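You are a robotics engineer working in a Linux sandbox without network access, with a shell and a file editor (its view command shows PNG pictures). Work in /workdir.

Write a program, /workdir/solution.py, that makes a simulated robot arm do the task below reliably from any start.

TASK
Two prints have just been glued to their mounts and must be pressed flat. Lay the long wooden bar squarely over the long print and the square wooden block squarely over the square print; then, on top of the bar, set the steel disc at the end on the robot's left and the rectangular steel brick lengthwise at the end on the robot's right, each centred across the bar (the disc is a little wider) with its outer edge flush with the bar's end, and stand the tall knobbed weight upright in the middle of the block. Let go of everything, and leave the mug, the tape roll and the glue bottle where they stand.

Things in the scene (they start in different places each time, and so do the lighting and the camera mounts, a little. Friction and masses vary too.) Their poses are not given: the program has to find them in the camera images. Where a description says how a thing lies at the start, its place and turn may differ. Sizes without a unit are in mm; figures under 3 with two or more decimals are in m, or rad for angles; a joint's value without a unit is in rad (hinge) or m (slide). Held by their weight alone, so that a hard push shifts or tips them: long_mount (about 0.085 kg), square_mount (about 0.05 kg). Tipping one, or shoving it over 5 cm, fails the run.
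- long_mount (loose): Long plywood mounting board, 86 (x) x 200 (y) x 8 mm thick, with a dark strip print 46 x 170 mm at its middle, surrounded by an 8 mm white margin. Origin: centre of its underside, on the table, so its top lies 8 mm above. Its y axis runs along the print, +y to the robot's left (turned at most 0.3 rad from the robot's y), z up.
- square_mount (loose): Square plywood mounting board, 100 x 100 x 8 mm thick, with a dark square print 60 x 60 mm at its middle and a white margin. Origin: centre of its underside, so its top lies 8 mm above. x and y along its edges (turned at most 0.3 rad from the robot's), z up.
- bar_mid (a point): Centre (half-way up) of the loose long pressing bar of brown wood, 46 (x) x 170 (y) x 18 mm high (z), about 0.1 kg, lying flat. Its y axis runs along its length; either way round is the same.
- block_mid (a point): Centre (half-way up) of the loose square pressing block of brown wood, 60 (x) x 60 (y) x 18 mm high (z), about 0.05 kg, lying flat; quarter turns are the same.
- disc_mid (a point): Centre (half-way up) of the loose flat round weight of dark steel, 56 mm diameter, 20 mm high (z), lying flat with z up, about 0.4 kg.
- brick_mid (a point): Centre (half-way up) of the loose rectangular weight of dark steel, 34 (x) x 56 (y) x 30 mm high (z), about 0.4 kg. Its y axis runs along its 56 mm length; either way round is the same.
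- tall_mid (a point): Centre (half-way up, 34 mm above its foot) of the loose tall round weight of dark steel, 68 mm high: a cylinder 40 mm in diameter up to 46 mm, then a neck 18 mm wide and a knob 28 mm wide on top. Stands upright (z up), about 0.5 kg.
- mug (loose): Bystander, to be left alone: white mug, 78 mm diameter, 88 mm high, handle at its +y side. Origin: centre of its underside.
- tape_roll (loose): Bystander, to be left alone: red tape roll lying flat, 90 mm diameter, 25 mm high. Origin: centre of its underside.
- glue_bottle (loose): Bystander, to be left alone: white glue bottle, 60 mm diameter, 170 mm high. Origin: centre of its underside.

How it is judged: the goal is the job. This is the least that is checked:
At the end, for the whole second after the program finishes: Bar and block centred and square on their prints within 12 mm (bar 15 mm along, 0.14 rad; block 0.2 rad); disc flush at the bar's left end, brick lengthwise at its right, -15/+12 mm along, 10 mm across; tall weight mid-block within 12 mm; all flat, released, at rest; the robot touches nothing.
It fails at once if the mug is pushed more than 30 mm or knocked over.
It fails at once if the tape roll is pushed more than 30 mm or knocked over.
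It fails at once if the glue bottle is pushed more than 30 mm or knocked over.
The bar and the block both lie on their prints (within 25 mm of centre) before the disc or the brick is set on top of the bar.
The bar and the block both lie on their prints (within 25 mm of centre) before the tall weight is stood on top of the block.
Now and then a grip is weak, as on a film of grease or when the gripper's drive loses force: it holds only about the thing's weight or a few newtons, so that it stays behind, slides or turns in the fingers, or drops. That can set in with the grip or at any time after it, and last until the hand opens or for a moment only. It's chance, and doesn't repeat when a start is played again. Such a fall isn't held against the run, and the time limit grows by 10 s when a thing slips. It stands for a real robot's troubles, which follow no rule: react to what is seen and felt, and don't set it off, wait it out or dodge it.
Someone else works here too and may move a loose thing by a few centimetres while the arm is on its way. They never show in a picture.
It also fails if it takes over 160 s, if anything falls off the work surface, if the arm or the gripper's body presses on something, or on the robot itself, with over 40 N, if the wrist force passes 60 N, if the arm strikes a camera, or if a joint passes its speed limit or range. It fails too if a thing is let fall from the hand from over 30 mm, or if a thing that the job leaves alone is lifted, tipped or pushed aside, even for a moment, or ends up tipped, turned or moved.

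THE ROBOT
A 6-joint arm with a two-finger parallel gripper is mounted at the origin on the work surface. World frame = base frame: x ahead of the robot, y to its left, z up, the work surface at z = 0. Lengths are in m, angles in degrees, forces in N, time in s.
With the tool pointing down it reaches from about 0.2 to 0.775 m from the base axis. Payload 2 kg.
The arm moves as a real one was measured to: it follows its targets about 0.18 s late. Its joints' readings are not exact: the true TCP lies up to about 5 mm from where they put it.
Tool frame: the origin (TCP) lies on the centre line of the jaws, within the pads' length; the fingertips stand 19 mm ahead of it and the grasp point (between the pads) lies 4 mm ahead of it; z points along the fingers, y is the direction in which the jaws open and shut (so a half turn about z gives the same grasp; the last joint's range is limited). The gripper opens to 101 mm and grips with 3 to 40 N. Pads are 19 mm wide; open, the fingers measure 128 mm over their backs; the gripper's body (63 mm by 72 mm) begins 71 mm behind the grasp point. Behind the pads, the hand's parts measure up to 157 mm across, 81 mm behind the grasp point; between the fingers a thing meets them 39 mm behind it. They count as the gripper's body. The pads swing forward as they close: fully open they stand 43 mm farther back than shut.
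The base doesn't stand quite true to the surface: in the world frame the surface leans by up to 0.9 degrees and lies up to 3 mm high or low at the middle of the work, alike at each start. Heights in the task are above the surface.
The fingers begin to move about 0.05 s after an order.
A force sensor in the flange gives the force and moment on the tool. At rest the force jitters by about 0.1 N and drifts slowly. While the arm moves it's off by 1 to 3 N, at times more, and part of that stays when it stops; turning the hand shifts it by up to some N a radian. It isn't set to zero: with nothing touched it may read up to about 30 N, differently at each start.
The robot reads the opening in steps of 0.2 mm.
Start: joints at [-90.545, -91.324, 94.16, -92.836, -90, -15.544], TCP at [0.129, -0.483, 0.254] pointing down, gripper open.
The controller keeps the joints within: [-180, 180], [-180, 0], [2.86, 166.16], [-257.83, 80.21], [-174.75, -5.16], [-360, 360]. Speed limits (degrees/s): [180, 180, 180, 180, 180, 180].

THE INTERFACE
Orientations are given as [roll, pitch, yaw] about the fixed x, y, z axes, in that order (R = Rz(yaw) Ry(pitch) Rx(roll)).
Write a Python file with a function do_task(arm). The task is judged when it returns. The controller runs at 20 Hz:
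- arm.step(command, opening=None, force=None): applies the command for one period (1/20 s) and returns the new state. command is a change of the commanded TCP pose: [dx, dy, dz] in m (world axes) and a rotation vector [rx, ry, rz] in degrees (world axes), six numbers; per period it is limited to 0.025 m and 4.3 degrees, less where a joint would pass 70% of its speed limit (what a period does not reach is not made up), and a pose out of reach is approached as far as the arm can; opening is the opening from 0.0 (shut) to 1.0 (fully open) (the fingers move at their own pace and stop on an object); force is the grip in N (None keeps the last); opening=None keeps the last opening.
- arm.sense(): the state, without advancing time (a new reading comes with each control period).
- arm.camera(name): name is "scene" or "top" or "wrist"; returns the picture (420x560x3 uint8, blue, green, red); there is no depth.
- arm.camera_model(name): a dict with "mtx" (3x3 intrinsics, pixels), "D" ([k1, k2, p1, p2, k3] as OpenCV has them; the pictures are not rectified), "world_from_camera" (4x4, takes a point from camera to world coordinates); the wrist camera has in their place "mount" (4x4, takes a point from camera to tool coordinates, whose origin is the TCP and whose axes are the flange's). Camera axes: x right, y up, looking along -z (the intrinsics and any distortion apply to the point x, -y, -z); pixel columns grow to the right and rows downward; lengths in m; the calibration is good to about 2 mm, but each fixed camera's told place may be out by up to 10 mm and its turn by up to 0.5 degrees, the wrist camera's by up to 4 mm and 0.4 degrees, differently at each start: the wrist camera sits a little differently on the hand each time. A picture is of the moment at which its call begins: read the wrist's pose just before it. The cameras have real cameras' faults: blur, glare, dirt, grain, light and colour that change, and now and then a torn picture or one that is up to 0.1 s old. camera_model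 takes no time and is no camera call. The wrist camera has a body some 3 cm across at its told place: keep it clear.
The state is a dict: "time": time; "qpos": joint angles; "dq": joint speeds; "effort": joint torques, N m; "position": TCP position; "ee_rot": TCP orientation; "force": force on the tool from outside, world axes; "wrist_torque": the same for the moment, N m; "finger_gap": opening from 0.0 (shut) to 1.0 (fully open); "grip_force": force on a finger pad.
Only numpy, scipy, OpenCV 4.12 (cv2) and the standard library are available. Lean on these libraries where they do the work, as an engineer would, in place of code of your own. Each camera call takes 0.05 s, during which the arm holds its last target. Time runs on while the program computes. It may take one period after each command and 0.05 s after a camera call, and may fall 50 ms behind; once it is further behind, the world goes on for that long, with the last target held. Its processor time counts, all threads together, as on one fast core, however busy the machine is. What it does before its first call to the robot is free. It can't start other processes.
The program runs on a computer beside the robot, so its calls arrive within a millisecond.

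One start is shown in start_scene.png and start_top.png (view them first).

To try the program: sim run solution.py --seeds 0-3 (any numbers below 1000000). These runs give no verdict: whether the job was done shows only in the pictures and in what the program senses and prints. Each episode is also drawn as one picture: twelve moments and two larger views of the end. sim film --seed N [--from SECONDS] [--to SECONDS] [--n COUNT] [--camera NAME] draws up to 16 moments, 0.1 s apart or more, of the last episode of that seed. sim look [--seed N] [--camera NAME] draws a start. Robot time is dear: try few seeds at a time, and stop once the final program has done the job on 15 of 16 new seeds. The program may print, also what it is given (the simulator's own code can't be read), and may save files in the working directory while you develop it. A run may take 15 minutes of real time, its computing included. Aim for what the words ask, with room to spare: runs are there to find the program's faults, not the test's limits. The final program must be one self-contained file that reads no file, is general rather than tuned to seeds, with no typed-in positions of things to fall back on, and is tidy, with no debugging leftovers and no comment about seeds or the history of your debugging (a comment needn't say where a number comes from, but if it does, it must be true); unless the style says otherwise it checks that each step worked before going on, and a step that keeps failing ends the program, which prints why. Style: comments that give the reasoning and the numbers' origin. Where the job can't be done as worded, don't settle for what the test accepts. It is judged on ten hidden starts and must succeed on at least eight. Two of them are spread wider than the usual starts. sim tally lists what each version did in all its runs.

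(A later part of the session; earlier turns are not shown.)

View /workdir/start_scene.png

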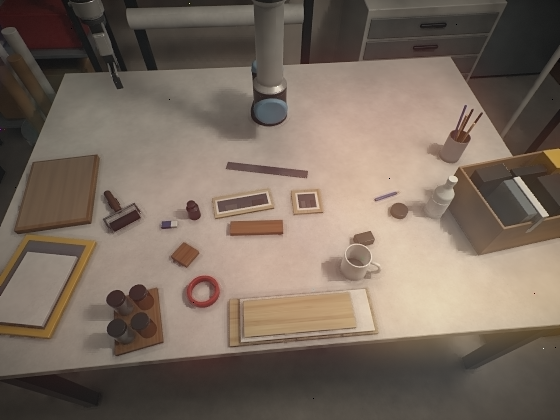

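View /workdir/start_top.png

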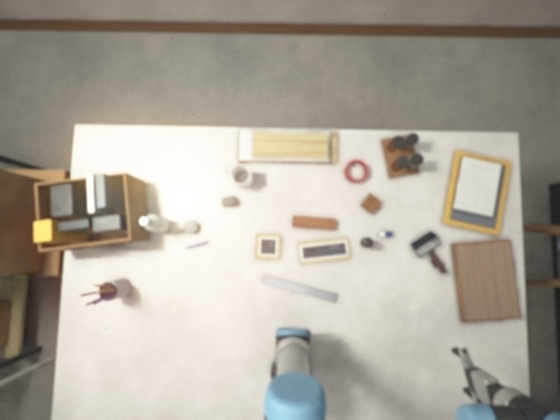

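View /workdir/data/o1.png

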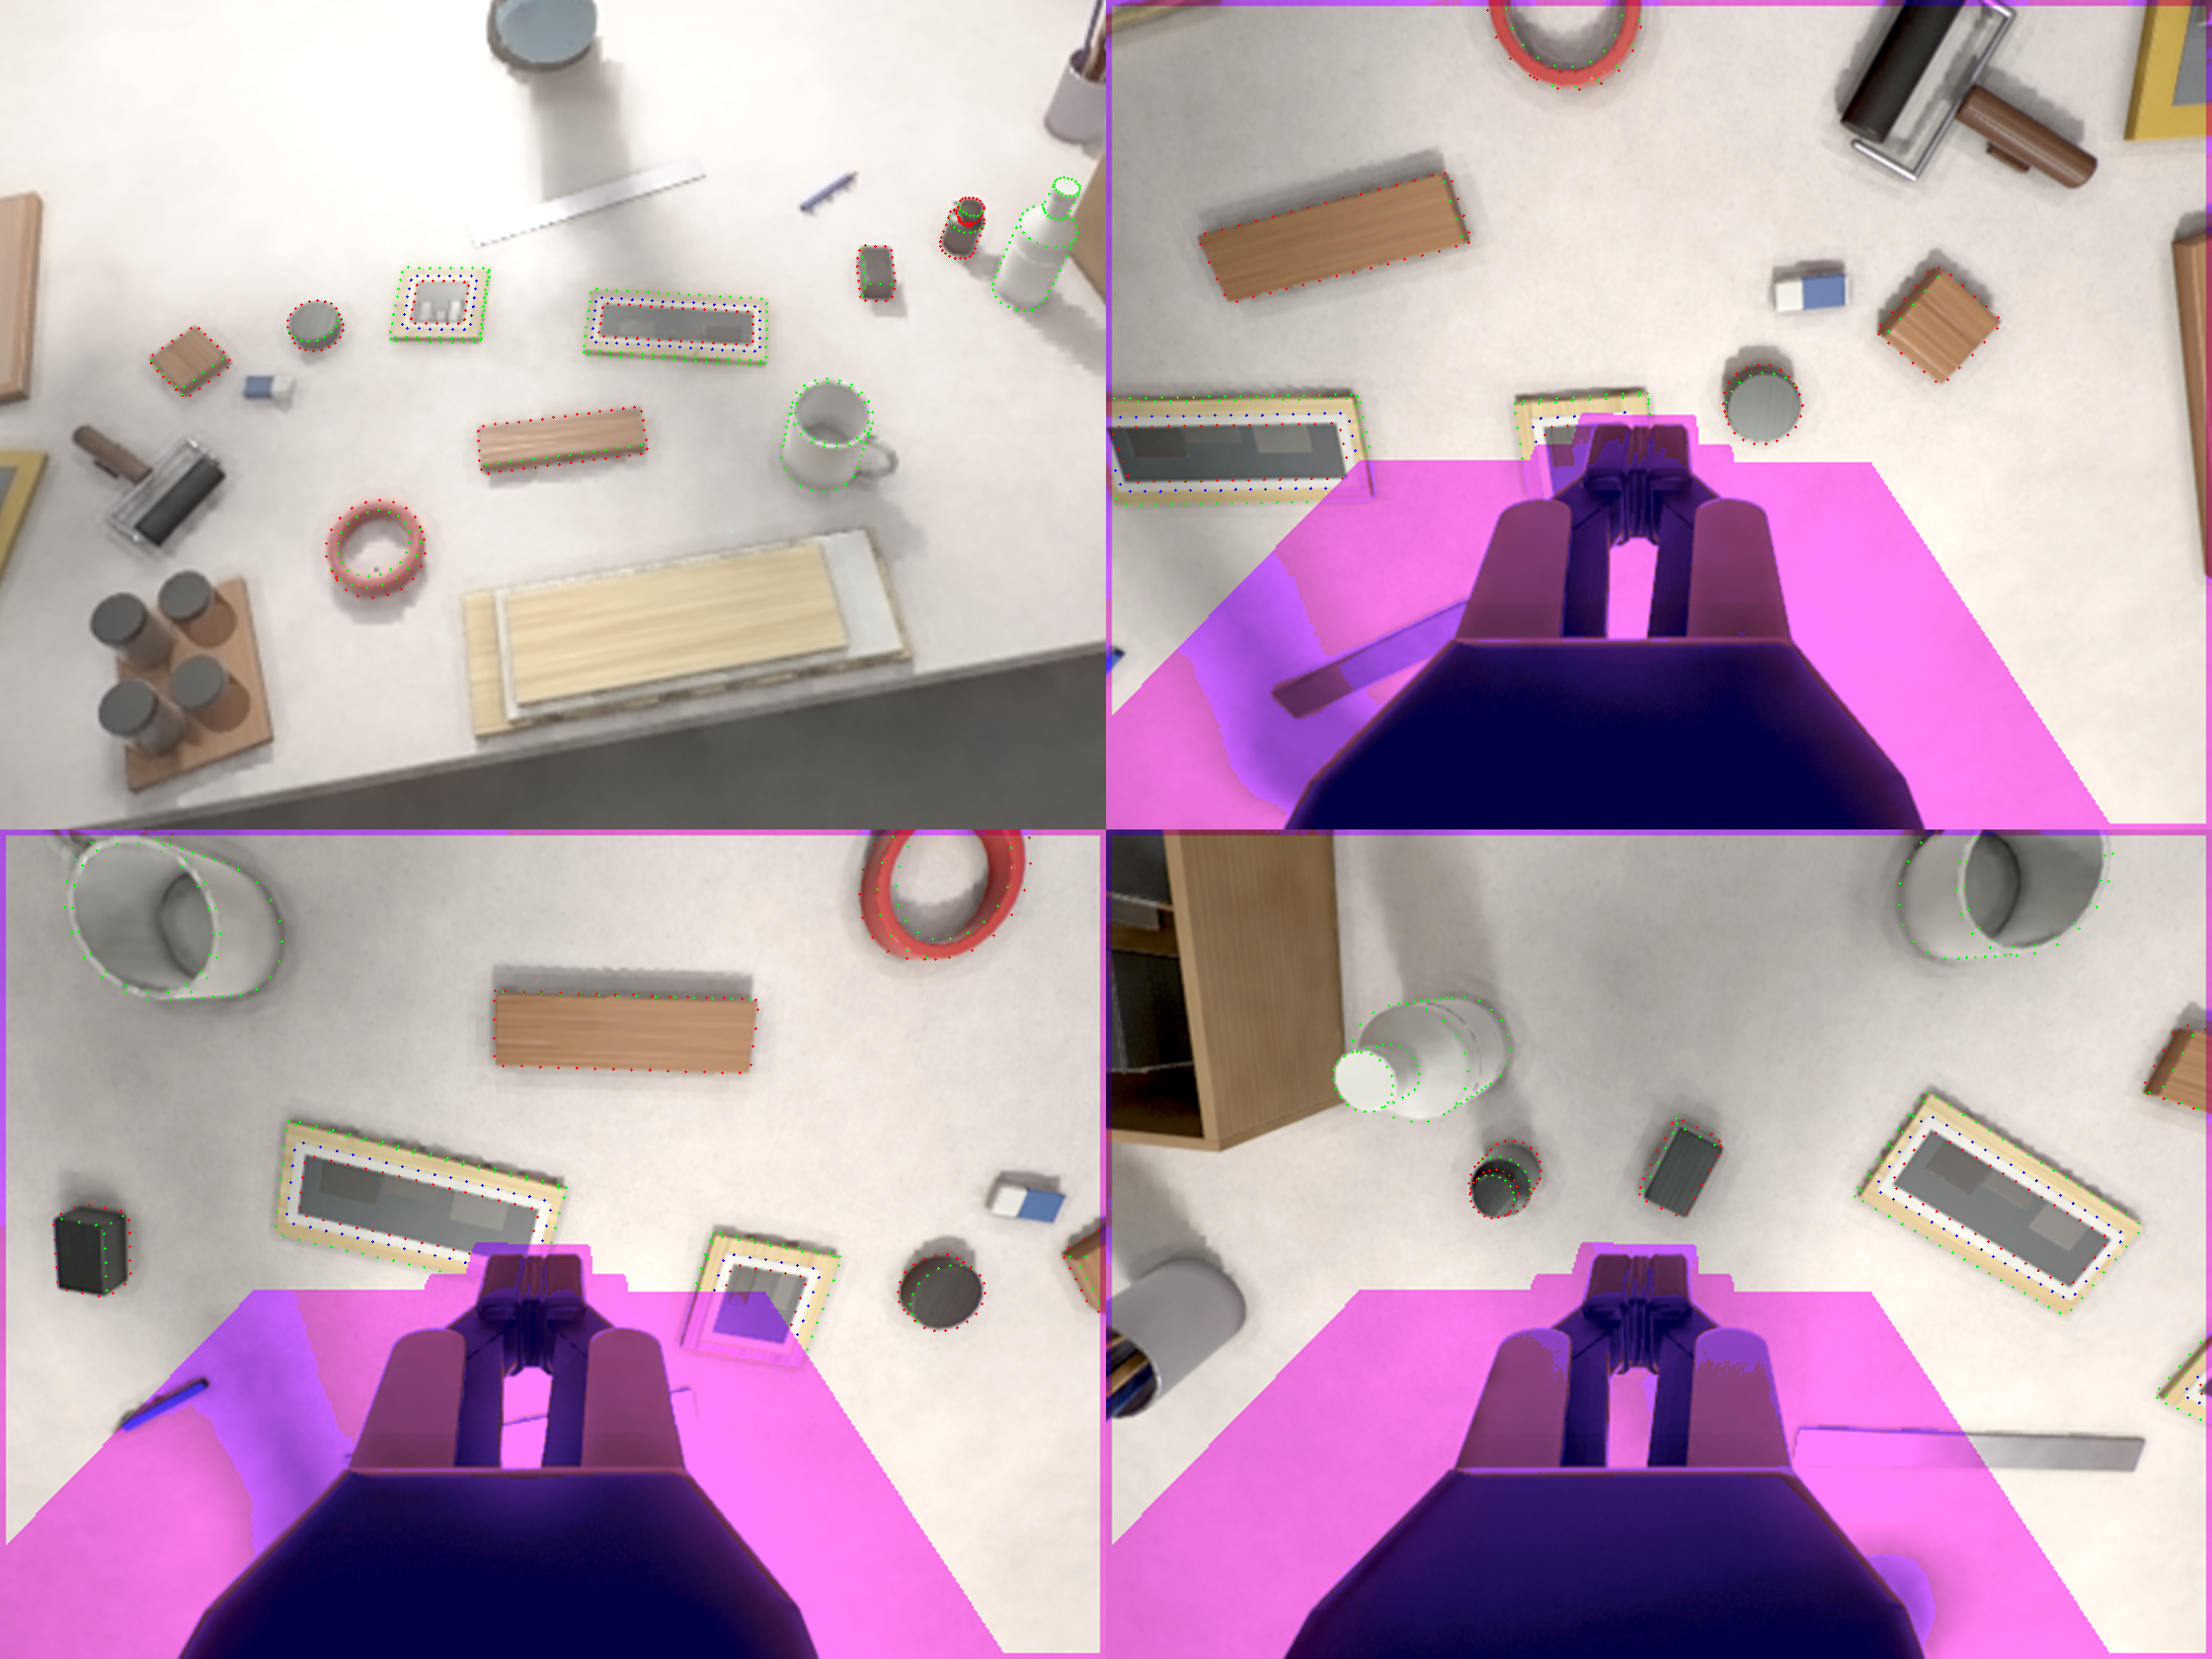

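```bash
cd /workdir; export OMP_NUM_THREADS=1 OPENBLAS_NUM_THREADS=1; (python3 dev/tv.py 0 2 3 > /tmp/a &  python3 dev/tv.py 4 5 6 >/tmp/b & python3 dev/tv.py 8 9 >/tmp/c & python3 -m cProfile -s tottime dev/tv.py 1 | sed -n 12,34p > /tmp/d; wait); cat /tmp/a /tmp/b /tmp/c /tmp/d
```

```text
== 0 murky False t 0.83 19.34 ('scene', array([ 0.6,  2.8, -2.6,  0.2,  4.3,  1. ])) ('top', array([ 2. , -5.8, -0.1,  5.2,  2.2,  3.7])) ('wrist', array([ 2.5,  1.4,  0.7, -4.3, -4.1, 10. ]))
long_mount   0.451 +0.168 -0.24 s=0.56 alt=0.00 riv=0.00 s0.53(-0.3,+0.9) t0.22(+0.0,-0.5) w0.65(+0.8,+2.2) w0.71(-0.4,-1.4) w0.60(+0.2,-0.1)
square_mount 0.426 -0.066 -0.26 s=0.53 alt=0.00 riv=0.00 s0.48(-0.1,+1.2) t0.21(-0.4,+0.3) w0.73(-0.2,-0.6)
bar          0.677 +0.054 -0.02 s=0.68 alt=0.00 riv=0.00 s0.79(-0.2,-0.4) t0.64(+0.7,+1.2) w0.63(+0.6,+2.1) w0.77(+0.1,-0.0) w0.77(-0.5,-0.9)
tape         0.773 -0.252 +0.00 s=0.54 alt=0.00 riv=0.00 s0.62(-0.2,-0.3) t0.49(-0.5,-0.4) w0.54(-0.1,+1.0)
mug          0.692 +0.260 +0.00 s=0.52 alt=0.20 riv=0.12 s0.58(+0.6,-0.5) t0.23(-1.6,+2.3) w0.59(+0.1,+1.3) w0.62(+0.1,-0.1) w0.53(-0.7,+0.7)
bottle       0.558 +0.511 +0.00 s=0.48 alt=0.20 riv=0.20 s0.50(+0.8,+0.2) t0.23(+0.3,+3.0) w0.66(-0.3,-0.4)
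block        0.646 -0.299 +0.66 s=0.65 alt=0.35 riv=0.00 s0.66(+0.6,-0.1) t0.65(-0.7,-0.0) w0.80(-0.2,+0.6) w0.64(+0.0,-0.4) w0.68(-0.4,+0.3)
disc         0.348 +0.431 +0.00 s=0.54 alt=0.30 riv=0.32 s0.66(+0.6,-0.7) t0.59(+1.7,+0.9) w0.59(-0.2,+1.6)
brick        0.519 +0.440 +0.93 s=0.49 alt=0.32 riv=0.28 s0.60(-0.7,+0.8) t0.29(+1.9,-0.3) w0.60(+0.1,-0.4)
tall         0.413 -0.389 +0.00 s=0.38 alt=0.20 riv=0.28 s0.44(+0.8,+0.2) t0.39(-0.8,+2.0) w0.33(-2.5,-0.7) w0.43(-1.4,-1.3) w0.38(-1.4,-1.2)
== 2 murky True t 0.74 18.75 ('scene', array([-2.1,  2.1, -6.8, -0.4, -5.6,  1.3])) ('top', array([ 2.3,  0.4,  3. , -0.2,  1.8,  4.6])) ('wrist', array([ 0.3, -0.8,  1.2,  1.3, -0.9,  7.8]))
long_mount   0.545 -0.184 -0.13 s=0.64 alt=0.00 riv=0.00 s0.72(-0.2,-0.2) t0.33(-1.3,+0.1) w0.73(+1.0,+0.0) w0.69(-0.4,-0.7)
square_mount 0.435 +0.138 -0.28 s=0.52 alt=0.00 riv=0.00 s0.56(-0.0,+0.3) t0.21(+0.8,-1.2) w0.69(-0.9,-2.3)
bar          0.673 -0.038 -0.03 s=0.59 alt=0.00 riv=0.00 s0.81(-0.0,-0.1) t0.63(+0.8,+0.4) w0.45(+0.5,+1.2) w0.40(-0.9,-0.6)
tape         0.714 -0.227 +0.00 s=0.53 alt=0.00 riv=0.00 s0.67(+0.5,-0.1) t0.55(-1.1,-0.9) w0.50(-1.4,+0.0) w0.50(+0.5,+1.3) w0.35(-1.3,+1.4)
mug          0.741 +0.228 +0.00 s=0.44 alt=0.23 riv=0.00 s0.54(+0.4,+0.2) t0.30(+1.4,-2.6) w0.50(-1.0,-0.2)
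bottle       0.472 +0.473 +0.00 s=0.36 alt=0.28 riv=0.18 s0.52(-0.1,+0.1) t0.11(+5.0,+1.3) w0.20(+0.8,-3.1)
disc         0.327 +0.343 +0.00 s=0.55 alt=0.27 riv=0.30 s0.70(-0.1,-0.1) t0.37(+5.4,+0.3) w0.49(-0.2,+0.2)
brick        0.398 -0.366 -1.49 s=0.47 alt=0.38 riv=0.33 s0.64(-0.6,-0.2) t0.48(+0.6,+1.3) w0.35(-0.2,-0.1) w0.30(+2.2,+0.4) w0.35(+1.0,+1.4)
block        0.605 -0.353 -0.15 s=0.40 alt=0.33 riv=0.00 s0.54(+0.1,-0.3) t0.51(-1.5,-0.7) w0.20(-1.6,+0.9) w0.26(-0.7,-2.3) w0.27(-2.8,-0.6)
tall         0.648 +0.282 +0.00 s=0.30 alt=0.20 riv=0.29 s0.41(+0.5,-0.1) t0.47(-0.6,-0.2) w0.31(-0.2,-1.6) w0.13(-2.1,-1.7) w0.11(-3.8,+1.4)
== 3 murky True t 0.36 18.26 ('scene', array([-2.9,  6.9, -6.5, -5.4,  0.2, -1. ])) ('top', array([-3.5,  1.1,  2.7, -0.8, -3.2,  2.3])) ('wrist', array([-0.1,  0.4,  0.5, -1.1, -0. ,  2. ]))
long_mount   0.391 -0.193 +0.27 s=0.31 alt=0.00 riv=0.00 s0.38(+0.4,-0.2) t0.22(+0.1,+1.1)
square_mount 0.411 +0.054 -0.05 s=0.53 alt=0.00 riv=0.00 s0.64(+0.3,+0.7) t0.25(+1.0,-1.4) w0.66(-0.5,-0.9)
bar          0.568 -0.062 -0.07 s=0.29 alt=0.00 riv=0.00 s0.41(-0.4,+0.6) t0.25(-2.1,+5.0) w0.14(+3.1,-1.2) w0.20(+1.9,+0.8)
tape         0.750 -0.243 +0.00 s=0.53 alt=0.00 riv=0.00 s0.71(+0.4,-0.1) t0.54(+0.9,-0.3) w0.24(+0.6,-0.4) w0.28(-3.3,+2.3)
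mug          0.727 +0.242 +0.00 s=0.45 alt=0.15 riv=0.14 s0.59(+0.2,-0.1) t0.35(+3.0,-0.9) w0.26(+1.8,+2.3) w0.42(+0.2,-0.3)
bottle       0.517 +0.512 +0.00 s=0.37 alt=0.25 riv=0.00 s0.48(-0.0,+0.1) t0.23(+2.4,+2.2) w0.32(+0.7,-1.2)
block        0.520 +0.396 -0.51 s=0.52 alt=0.36 riv=0.31 s0.74(+0.0,+0.0) t0.39(+3.3,+0.1) w0.58(-0.0,-0.4) w0.13(-1.4,-4.4)
brick        0.504 -0.307 -1.08 s=0.42 alt=0.31 riv=0.27 s0.66(-1.2,-0.7) t0.56(+0.0,+0.8) w0.11(+1.0,-0.8) w0.20(+1.9,+1.7) w0.02(-1.1,+0.3)
disc         0.507 +0.290 +0.00 s=0.43 alt=0.30 riv=0.26 s0.66(-0.4,-0.3) t0.41(+5.3,-2.8) w0.16(+3.3,+2.3) w0.28(+1.8,-2.5) w0.12(+1.2,-4.4)
tall         0.425 -0.350 +0.00 s=0.36 alt=0.22 riv=0.31 s0.52(+0.1,-0.1) t0.45(+0.0,+1.9) w0.09(+6.6,+0.5) w0.19(+4.6,+2.1) w0.20(+2.6,+3.1)
== 4 murky False t 0.91 19.87 ('scene', array([-2.3,  2.5, -2.3, -3.6, -1.4,  4. ])) ('top', array([ 5.4,  0.2,  0.5, -0. ,  4.9,  1.9])) ('wrist', array([ 1.2,  1.3, -0.1, -1.7, -5.8,  6.7]))
long_mount   0.503 -0.235 +0.06 s=0.66 alt=0.00 riv=0.00 s0.64(-0.3,-0.4) t0.31(-0.7,+0.6) w0.78(+0.1,+0.6) w0.79(+0.4,+0.0) w0.80(-0.1,-1.1)
square_mount 0.398 +0.145 -0.20 s=0.59 alt=0.00 riv=0.00 s0.74(+0.2,+0.4) t0.30(+0.8,-1.4) w0.71(-0.1,+0.0)
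bar          0.624 -0.003 -0.02 s=0.56 alt=0.00 riv=0.00 s0.67(-0.2,+0.2) t0.55(-1.5,+0.4) w0.55(+0.4,+2.4) w0.58(-0.0,-0.0)
tape         0.761 -0.270 +0.00 s=0.53 alt=0.00 riv=0.00 s0.62(-0.1,-0.1) t0.48(+0.1,-1.2) w0.57(+0.0,+0.4)
mug          0.694 +0.203 +0.00 s=0.52 alt=0.19 riv=0.11 s0.58(+0.3,-0.1) t0.23(-0.4,+0.8) w0.60(+0.2,+0.8) w0.59(-0.1,-0.6) w0.55(-1.8,+1.3)
bottle       0.525 +0.508 +0.00 s=0.43 alt=0.24 riv=0.19 s0.49(-0.2,+0.6) t0.18(+2.2,+4.3) w0.54(+0.2,-0.7)
brick        0.495 -0.407 -0.67 s=0.77 alt=0.32 riv=0.37 s0.70(+0.0,-0.4) t0.52(-0.3,-0.9) w0.99(-0.0,+0.4) w0.86(+0.7,+0.0) w0.88(-0.4,-0.4)
disc         0.408 -0.384 +0.00 s=0.70 alt=0.33 riv=0.27 s0.79(+0.5,-0.2) t0.69(+0.0,+0.1) w0.77(-0.3,-0.1) w0.72(+0.2,+0.2) w0.67(+0.7,+1.2)
block        0.333 +0.372 -0.29 s=0.49 alt=0.37 riv=0.28 s0.63(+0.6,-0.4) t0.34(+3.8,-1.1) w0.32(-1.7,+4.2) w0.54(-0.3,+1.3)
tall         0.563 +0.424 +0.00 s=0.43 alt=0.18 riv=0.32 s0.46(-0.6,+0.6) t0.42(+1.0,-1.5) w0.54(+0.1,-0.2)
== 5 murky True t 0.67 18.00 ('scene', array([-2. ,  6.1,  2.7, -4.1, -0.6,  5. ])) ('top', array([-3.9, -0.9,  2.7,  0.7, -2.4,  4.4])) ('wrist', array([-1.6,  0.9, -0.8, -0.3, -1.8,  7.3]))
long_mount   0.488 -0.120 -0.19 s=0.62 alt=0.00 riv=0.00 s0.66(-0.2,-0.1) t0.30(-1.1,+0.8) w0.65(+1.1,+3.0) w0.76(+0.2,+1.2)
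square_mount 0.517 +0.083 -0.23 s=0.56 alt=0.00 riv=0.00 s0.58(+0.6,+0.5) t0.27(+0.4,+1.7) w0.45(-0.1,-1.0) w0.64(+0.3,+1.7) w0.82(-0.4,-0.8)
bar          0.627 -0.082 -0.17 s=0.58 alt=0.00 riv=0.00 s0.72(-0.1,-0.1) t0.66(-0.4,-2.1) w0.48(+1.4,+0.8) w0.62(+0.0,-1.0)
tape         0.711 -0.205 +0.00 s=0.53 alt=0.00 riv=0.00 s0.68(-0.9,+0.2) t0.54(-2.2,+0.6) w0.57(-0.1,+0.2) w0.48(+1.1,-0.3) w0.32(-1.2,-1.4)
mug          0.732 +0.236 +0.00 s=0.51 alt=0.23 riv=0.11 s0.66(+1.7,-1.2) t0.42(-1.0,-0.4) w0.54(-0.9,-0.2)
bottle       0.544 +0.485 +0.00 s=0.35 alt=0.22 riv=0.18 s0.44(+0.1,+0.1) t0.26(+0.2,-0.2) w0.33(-1.3,-0.8)
disc         0.380 -0.335 +0.00 s=0.57 alt=0.31 riv=0.30 s0.69(+0.3,-0.4) t0.64(-0.6,-0.1) w0.51(-0.3,+0.7) w0.47(+0.6,+1.8)
block        0.373 +0.428 -0.03 s=0.45 alt=0.33 riv=0.30 s0.60(-0.2,+0.0) t0.50(+1.8,-2.8) w0.21(-2.5,+2.6)
brick        0.499 +0.273 -0.41 s=0.43 alt=0.35 riv=0.33 s0.56(+0.3,-0.1) t0.49(+1.8,-1.6) w0.32(-0.7,+2.3) w0.43(-1.0,-1.4) w0.24(-1.6,+0.7)
tall         0.566 -0.244 +0.00 s=0.35 alt=0.22 riv=0.28 s0.43(-0.2,-0.2) t0.45(+0.8,-0.1) w0.34(-0.1,+0.4) w0.29(+0.9,+0.9) w0.29(+0.8,+2.5)
== 6 murky False t 0.43 18.82 ('scene', array([ 1.1,  8.2, -0.4, -1.6,  4.5,  3.7])) ('top', array([ 4.6,  1.3, -2.4, -1.4,  4.7,  3.6])) ('wrist', array([ 1.3,  2.2, -0.5, -3.2, -5.2,  8.5]))
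long_mount   0.405 -0.240 -0.08 s=0.63 alt=0.00 riv=0.00 s0.73(-0.3,-0.9) t0.30(-1.3,+0.4) w0.73(+0.2,+0.6) w0.74(-0.3,-2.7)
square_mount 0.572 +0.104 +0.21 s=0.59 alt=0.00 riv=0.00 s0.63(-0.1,-0.7) t0.30(-1.6,+0.3) w0.77(+1.0,+1.0) w0.70(+0.2,-0.8) w0.45(+0.3,-3.8)
bar          0.711 -0.068 -0.15 s=0.67 alt=0.00 riv=0.00 s0.81(+0.1,+0.1) t0.63(+0.6,-0.9) w0.70(+0.4,-0.0) w0.69(-0.4,-0.1)
tape         0.783 -0.271 +0.00 s=0.54 alt=0.00 riv=0.00 s0.64(-0.1,-0.0) t0.55(-1.1,-0.4) w0.54(-0.2,+0.3)
mug          0.727 +0.262 +0.00 s=0.53 alt=0.12 riv=0.14 s0.65(+0.7,-1.0) t0.36(+0.4,+2.3) w0.62(-0.6,-0.4)
bottle       0.551 +0.515 +0.00 s=0.38 alt=0.14 riv=0.12 s0.43(-0.1,+0.6) t0.23(+2.1,+0.2) w0.46(-0.5,-1.2)
disc         0.463 +0.291 +0.00 s=0.65 alt=0.29 riv=0.26 s0.73(-0.2,+0.5) t0.74(+0.3,+0.2) w0.68(-0.7,+0.3) w0.49(-0.2,-2.3) w0.81(-0.2,-0.7)
brick        0.625 -0.312 -0.67 s=0.62 alt=0.35 riv=0.23 s0.59(-0.3,+0.4) t0.48(+0.1,+0.0) w0.71(-0.2,+1.0) w0.81(+0.2,-0.3) w0.61(-0.9,-1.5)
block        0.534 -0.387 +0.23 s=0.55 alt=0.34 riv=0.26 s0.56(+0.1,+1.2) t0.48(-0.5,-1.5) w0.63(-0.3,+0.8) w0.60(+0.2,-0.1) w0.59(+0.1,-1.5)
tall         0.585 +0.412 +0.00 s=0.43 alt=0.16 riv=0.32 s0.47(+0.2,-0.2) t0.44(+0.5,-0.4) w0.38(-0.5,-2.4)
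== 8 murky True t 0.86 19.92 ('scene', array([ 0.1, -0.8, -1.7,  2.3,  0.6,  2.9])) ('top', array([ 3.6, -0.8, -0.6,  0.7,  3.1,  3.6])) ('wrist', array([ 0.3,  0.5, -0.7, -0.2, -2.4,  3.5]))
long_mount   0.451 -0.081 +0.10 s=0.54 alt=0.00 riv=0.00 s0.54(-0.7,+1.4) t0.28(+1.4,-0.6) w0.74(+0.1,-1.6)
square_mount 0.565 +0.085 +0.21 s=0.62 alt=0.00 riv=0.00 s0.58(-0.1,+0.0) t0.24(-0.4,-1.6) w0.83(+0.5,+0.6) w0.71(-0.3,-0.4) w0.64(-0.5,-1.4)
bar          0.679 +0.039 -0.00 s=0.24 alt=0.00 riv=0.00 s0.14(+0.2,+0.0) t0.54(+0.7,-0.7) w0.54(+0.1,+2.1) w0.47(+0.1,-0.1) w0.22(-1.8,+2.5)
tape         0.754 -0.261 +0.00 s=0.42 alt=0.00 riv=0.00 s0.50(-0.2,-0.2) t0.46(-4.1,-1.2) w0.40(+0.3,+1.4)
mug          0.735 +0.228 +0.00 s=0.45 alt=0.22 riv=0.13 s0.56(+0.8,-0.1) t0.28(+0.1,-1.9) w0.58(-0.1,-0.8) w0.40(-1.1,+1.0)
bottle       0.529 +0.470 +0.00 s=0.36 alt=0.24 riv=0.00 s0.51(-0.0,+0.0) t0.11(-0.2,+3.7) w0.25(-2.0,-2.7)
disc         0.549 -0.307 +0.00 s=0.53 alt=0.35 riv=0.27 s0.72(+0.2,-0.0) t0.57(-4.7,-1.0) w0.48(-0.7,-0.1) w0.41(+1.4,-0.9) w0.31(+1.0,+1.1)
block        0.404 -0.432 -0.12 s=0.36 alt=0.31 riv=0.00 s0.54(+0.1,-0.1) t0.36(-2.0,-1.8) w0.06(+4.2,+2.5) w0.17(+0.9,+1.0) w0.23(+0.7,+2.2)
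brick        0.544 +0.390 -1.40 s=0.36 alt=0.35 riv=0.35 s0.49(-0.0,+0.4) t0.38(-0.2,+1.5) w0.23(-1.1,-2.8) w0.27(-0.2,-0.7)
tall         0.404 +0.271 +0.00 s=0.37 alt=0.20 riv=0.35 s0.44(+0.5,-0.1) t0.48(-0.5,+0.8) w0.33(-0.4,-0.6)
== 9 murky False t 0.60 18.04 ('scene', array([ 1. ,  1.8, -3.3, -0.7,  1.9,  4.9])) ('top', array([ 3.8, -1.5,  1. ,  0.8,  3.3,  5.7])) ('wrist', array([-0.3,  0.4, -2.6, -2.1,  0. ,  8.3]))
long_mount   0.510 +0.040 -0.23 s=0.58 alt=0.00 riv=0.00 s0.62(+0.3,+1.0) t0.30(+1.2,-0.2) w0.53(+0.0,-0.7) w0.56(+0.4,+2.4) w0.81(-0.2,-0.6)
square_mount 0.421 -0.135 -0.16 s=0.51 alt=0.00 riv=0.00 s0.55(+0.1,+0.9) t0.27(+0.1,-0.6)
bar          0.624 -0.068 -0.19 s=0.54 alt=0.00 riv=0.00 s0.78(-0.2,-0.4) t0.46(+2.0,-2.0) w0.43(+0.9,+1.9) w0.49(+0.2,+0.9)
tape         0.695 -0.206 +0.00 s=0.48 alt=0.00 riv=0.00 s0.69(+0.5,+0.2) t0.53(-1.5,-0.1) w0.28(+1.3,+3.1) w0.51(+0.5,+1.0) w0.45(+0.3,-0.3)
mug          0.715 +0.207 +0.00 s=0.54 alt=0.20 riv=0.00 s0.56(-0.1,-0.6) t0.38(-1.1,-1.6) w0.62(+0.4,+0.5) w0.54(-0.2,-0.6) w0.64(+0.6,-0.2)
bottle       0.553 +0.521 +0.00 s=0.43 alt=0.23 riv=0.20 s0.50(+0.2,+0.0) t0.21(+4.0,+2.2) w0.51(-0.5,-0.3)
disc         0.594 +0.392 +0.00 s=0.65 alt=0.33 riv=0.27 s0.76(+0.8,+0.6) t0.65(+3.3,-0.4) w0.88(-0.2,-0.3) w0.54(+1.9,+0.6)
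brick        0.493 -0.278 +1.14 s=0.53 alt=0.32 riv=0.33 s0.47(-0.9,-1.4) t0.36(-0.2,-0.3) w0.58(+0.6,+1.6) w0.63(-0.5,+0.4) w0.67(-0.8,-0.2)
block        0.353 -0.240 +0.06 s=0.50 alt=0.38 riv=0.00 s0.70(-1.5,-0.3) t0.54(-1.5,+0.5) w0.28(+0.4,+0.1)
tall         0.483 +0.307 +0.00 s=0.43 alt=0.21 riv=0.29 s0.51(+0.4,-0.2) t0.46(+2.5,-0.4) w0.37(-0.7,+2.6) w0.50(-1.0,-0.9) w0.41(+1.9,-0.6)
         2860670 function calls (2845938 primitive calls) in 26.244 seconds

   Ordered by: internal time

   ncalls  tottime  percall  cumtime  percall filename:lineno(function)
     3171    7.716    0.002   16.907    0.005 vision.py:341(support)
     6702    1.693    0.000    1.693    0.000 {built-in method numpy._core._multiarray_umath.c_einsum}
    21271    1.043    0.000    1.437    0.000 _index_tricks_impl.py:344(__getitem__)
    15931    1.011    0.000    1.011    0.000 {method 'take' of 'numpy.ndarray' objects}
    63107    0.958    0.000    0.958    0.000 {method 'reduce' of 'numpy.ufunc' objects}
     8805    0.909    0.000    4.339    0.000 vision.py:313(outline)
    51763    0.845    0.000    0.845    0.000 vision.py:30(apply)
    27234    0.745    0.000    0.745    0.000 vision.py:280(project)
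     8805    0.659    0.000    1.252    0.000 vision.py:335(pixel_index)
     2151    0.591    0.000    1.588    0.001 vision.py:117(outline)
     6654    0.588    0.000    0.901    0.000 vision.py:96(outline)
     2023    0.545    0.000    3.009    0.001 vision.py:366(edge_offsets)
   213603    0.545    0.000    0.545    0.000 {built-in method numpy.array}
     6702    0.411    0.000    0.657    0.000 vision.py:287(field)
     1865    0.407    0.000    2.301    0.001 vision.py:294(clear_mask)
    69350    0.395    0.000    0.395    0.000 {method 'astype' of 'numpy.ndarray' objects}
    21305    0.345    0.000    0.345    0.000 _methods.py:98(_clip)
     2741    0.311    0.000    0.311    0.000 {remap}
```

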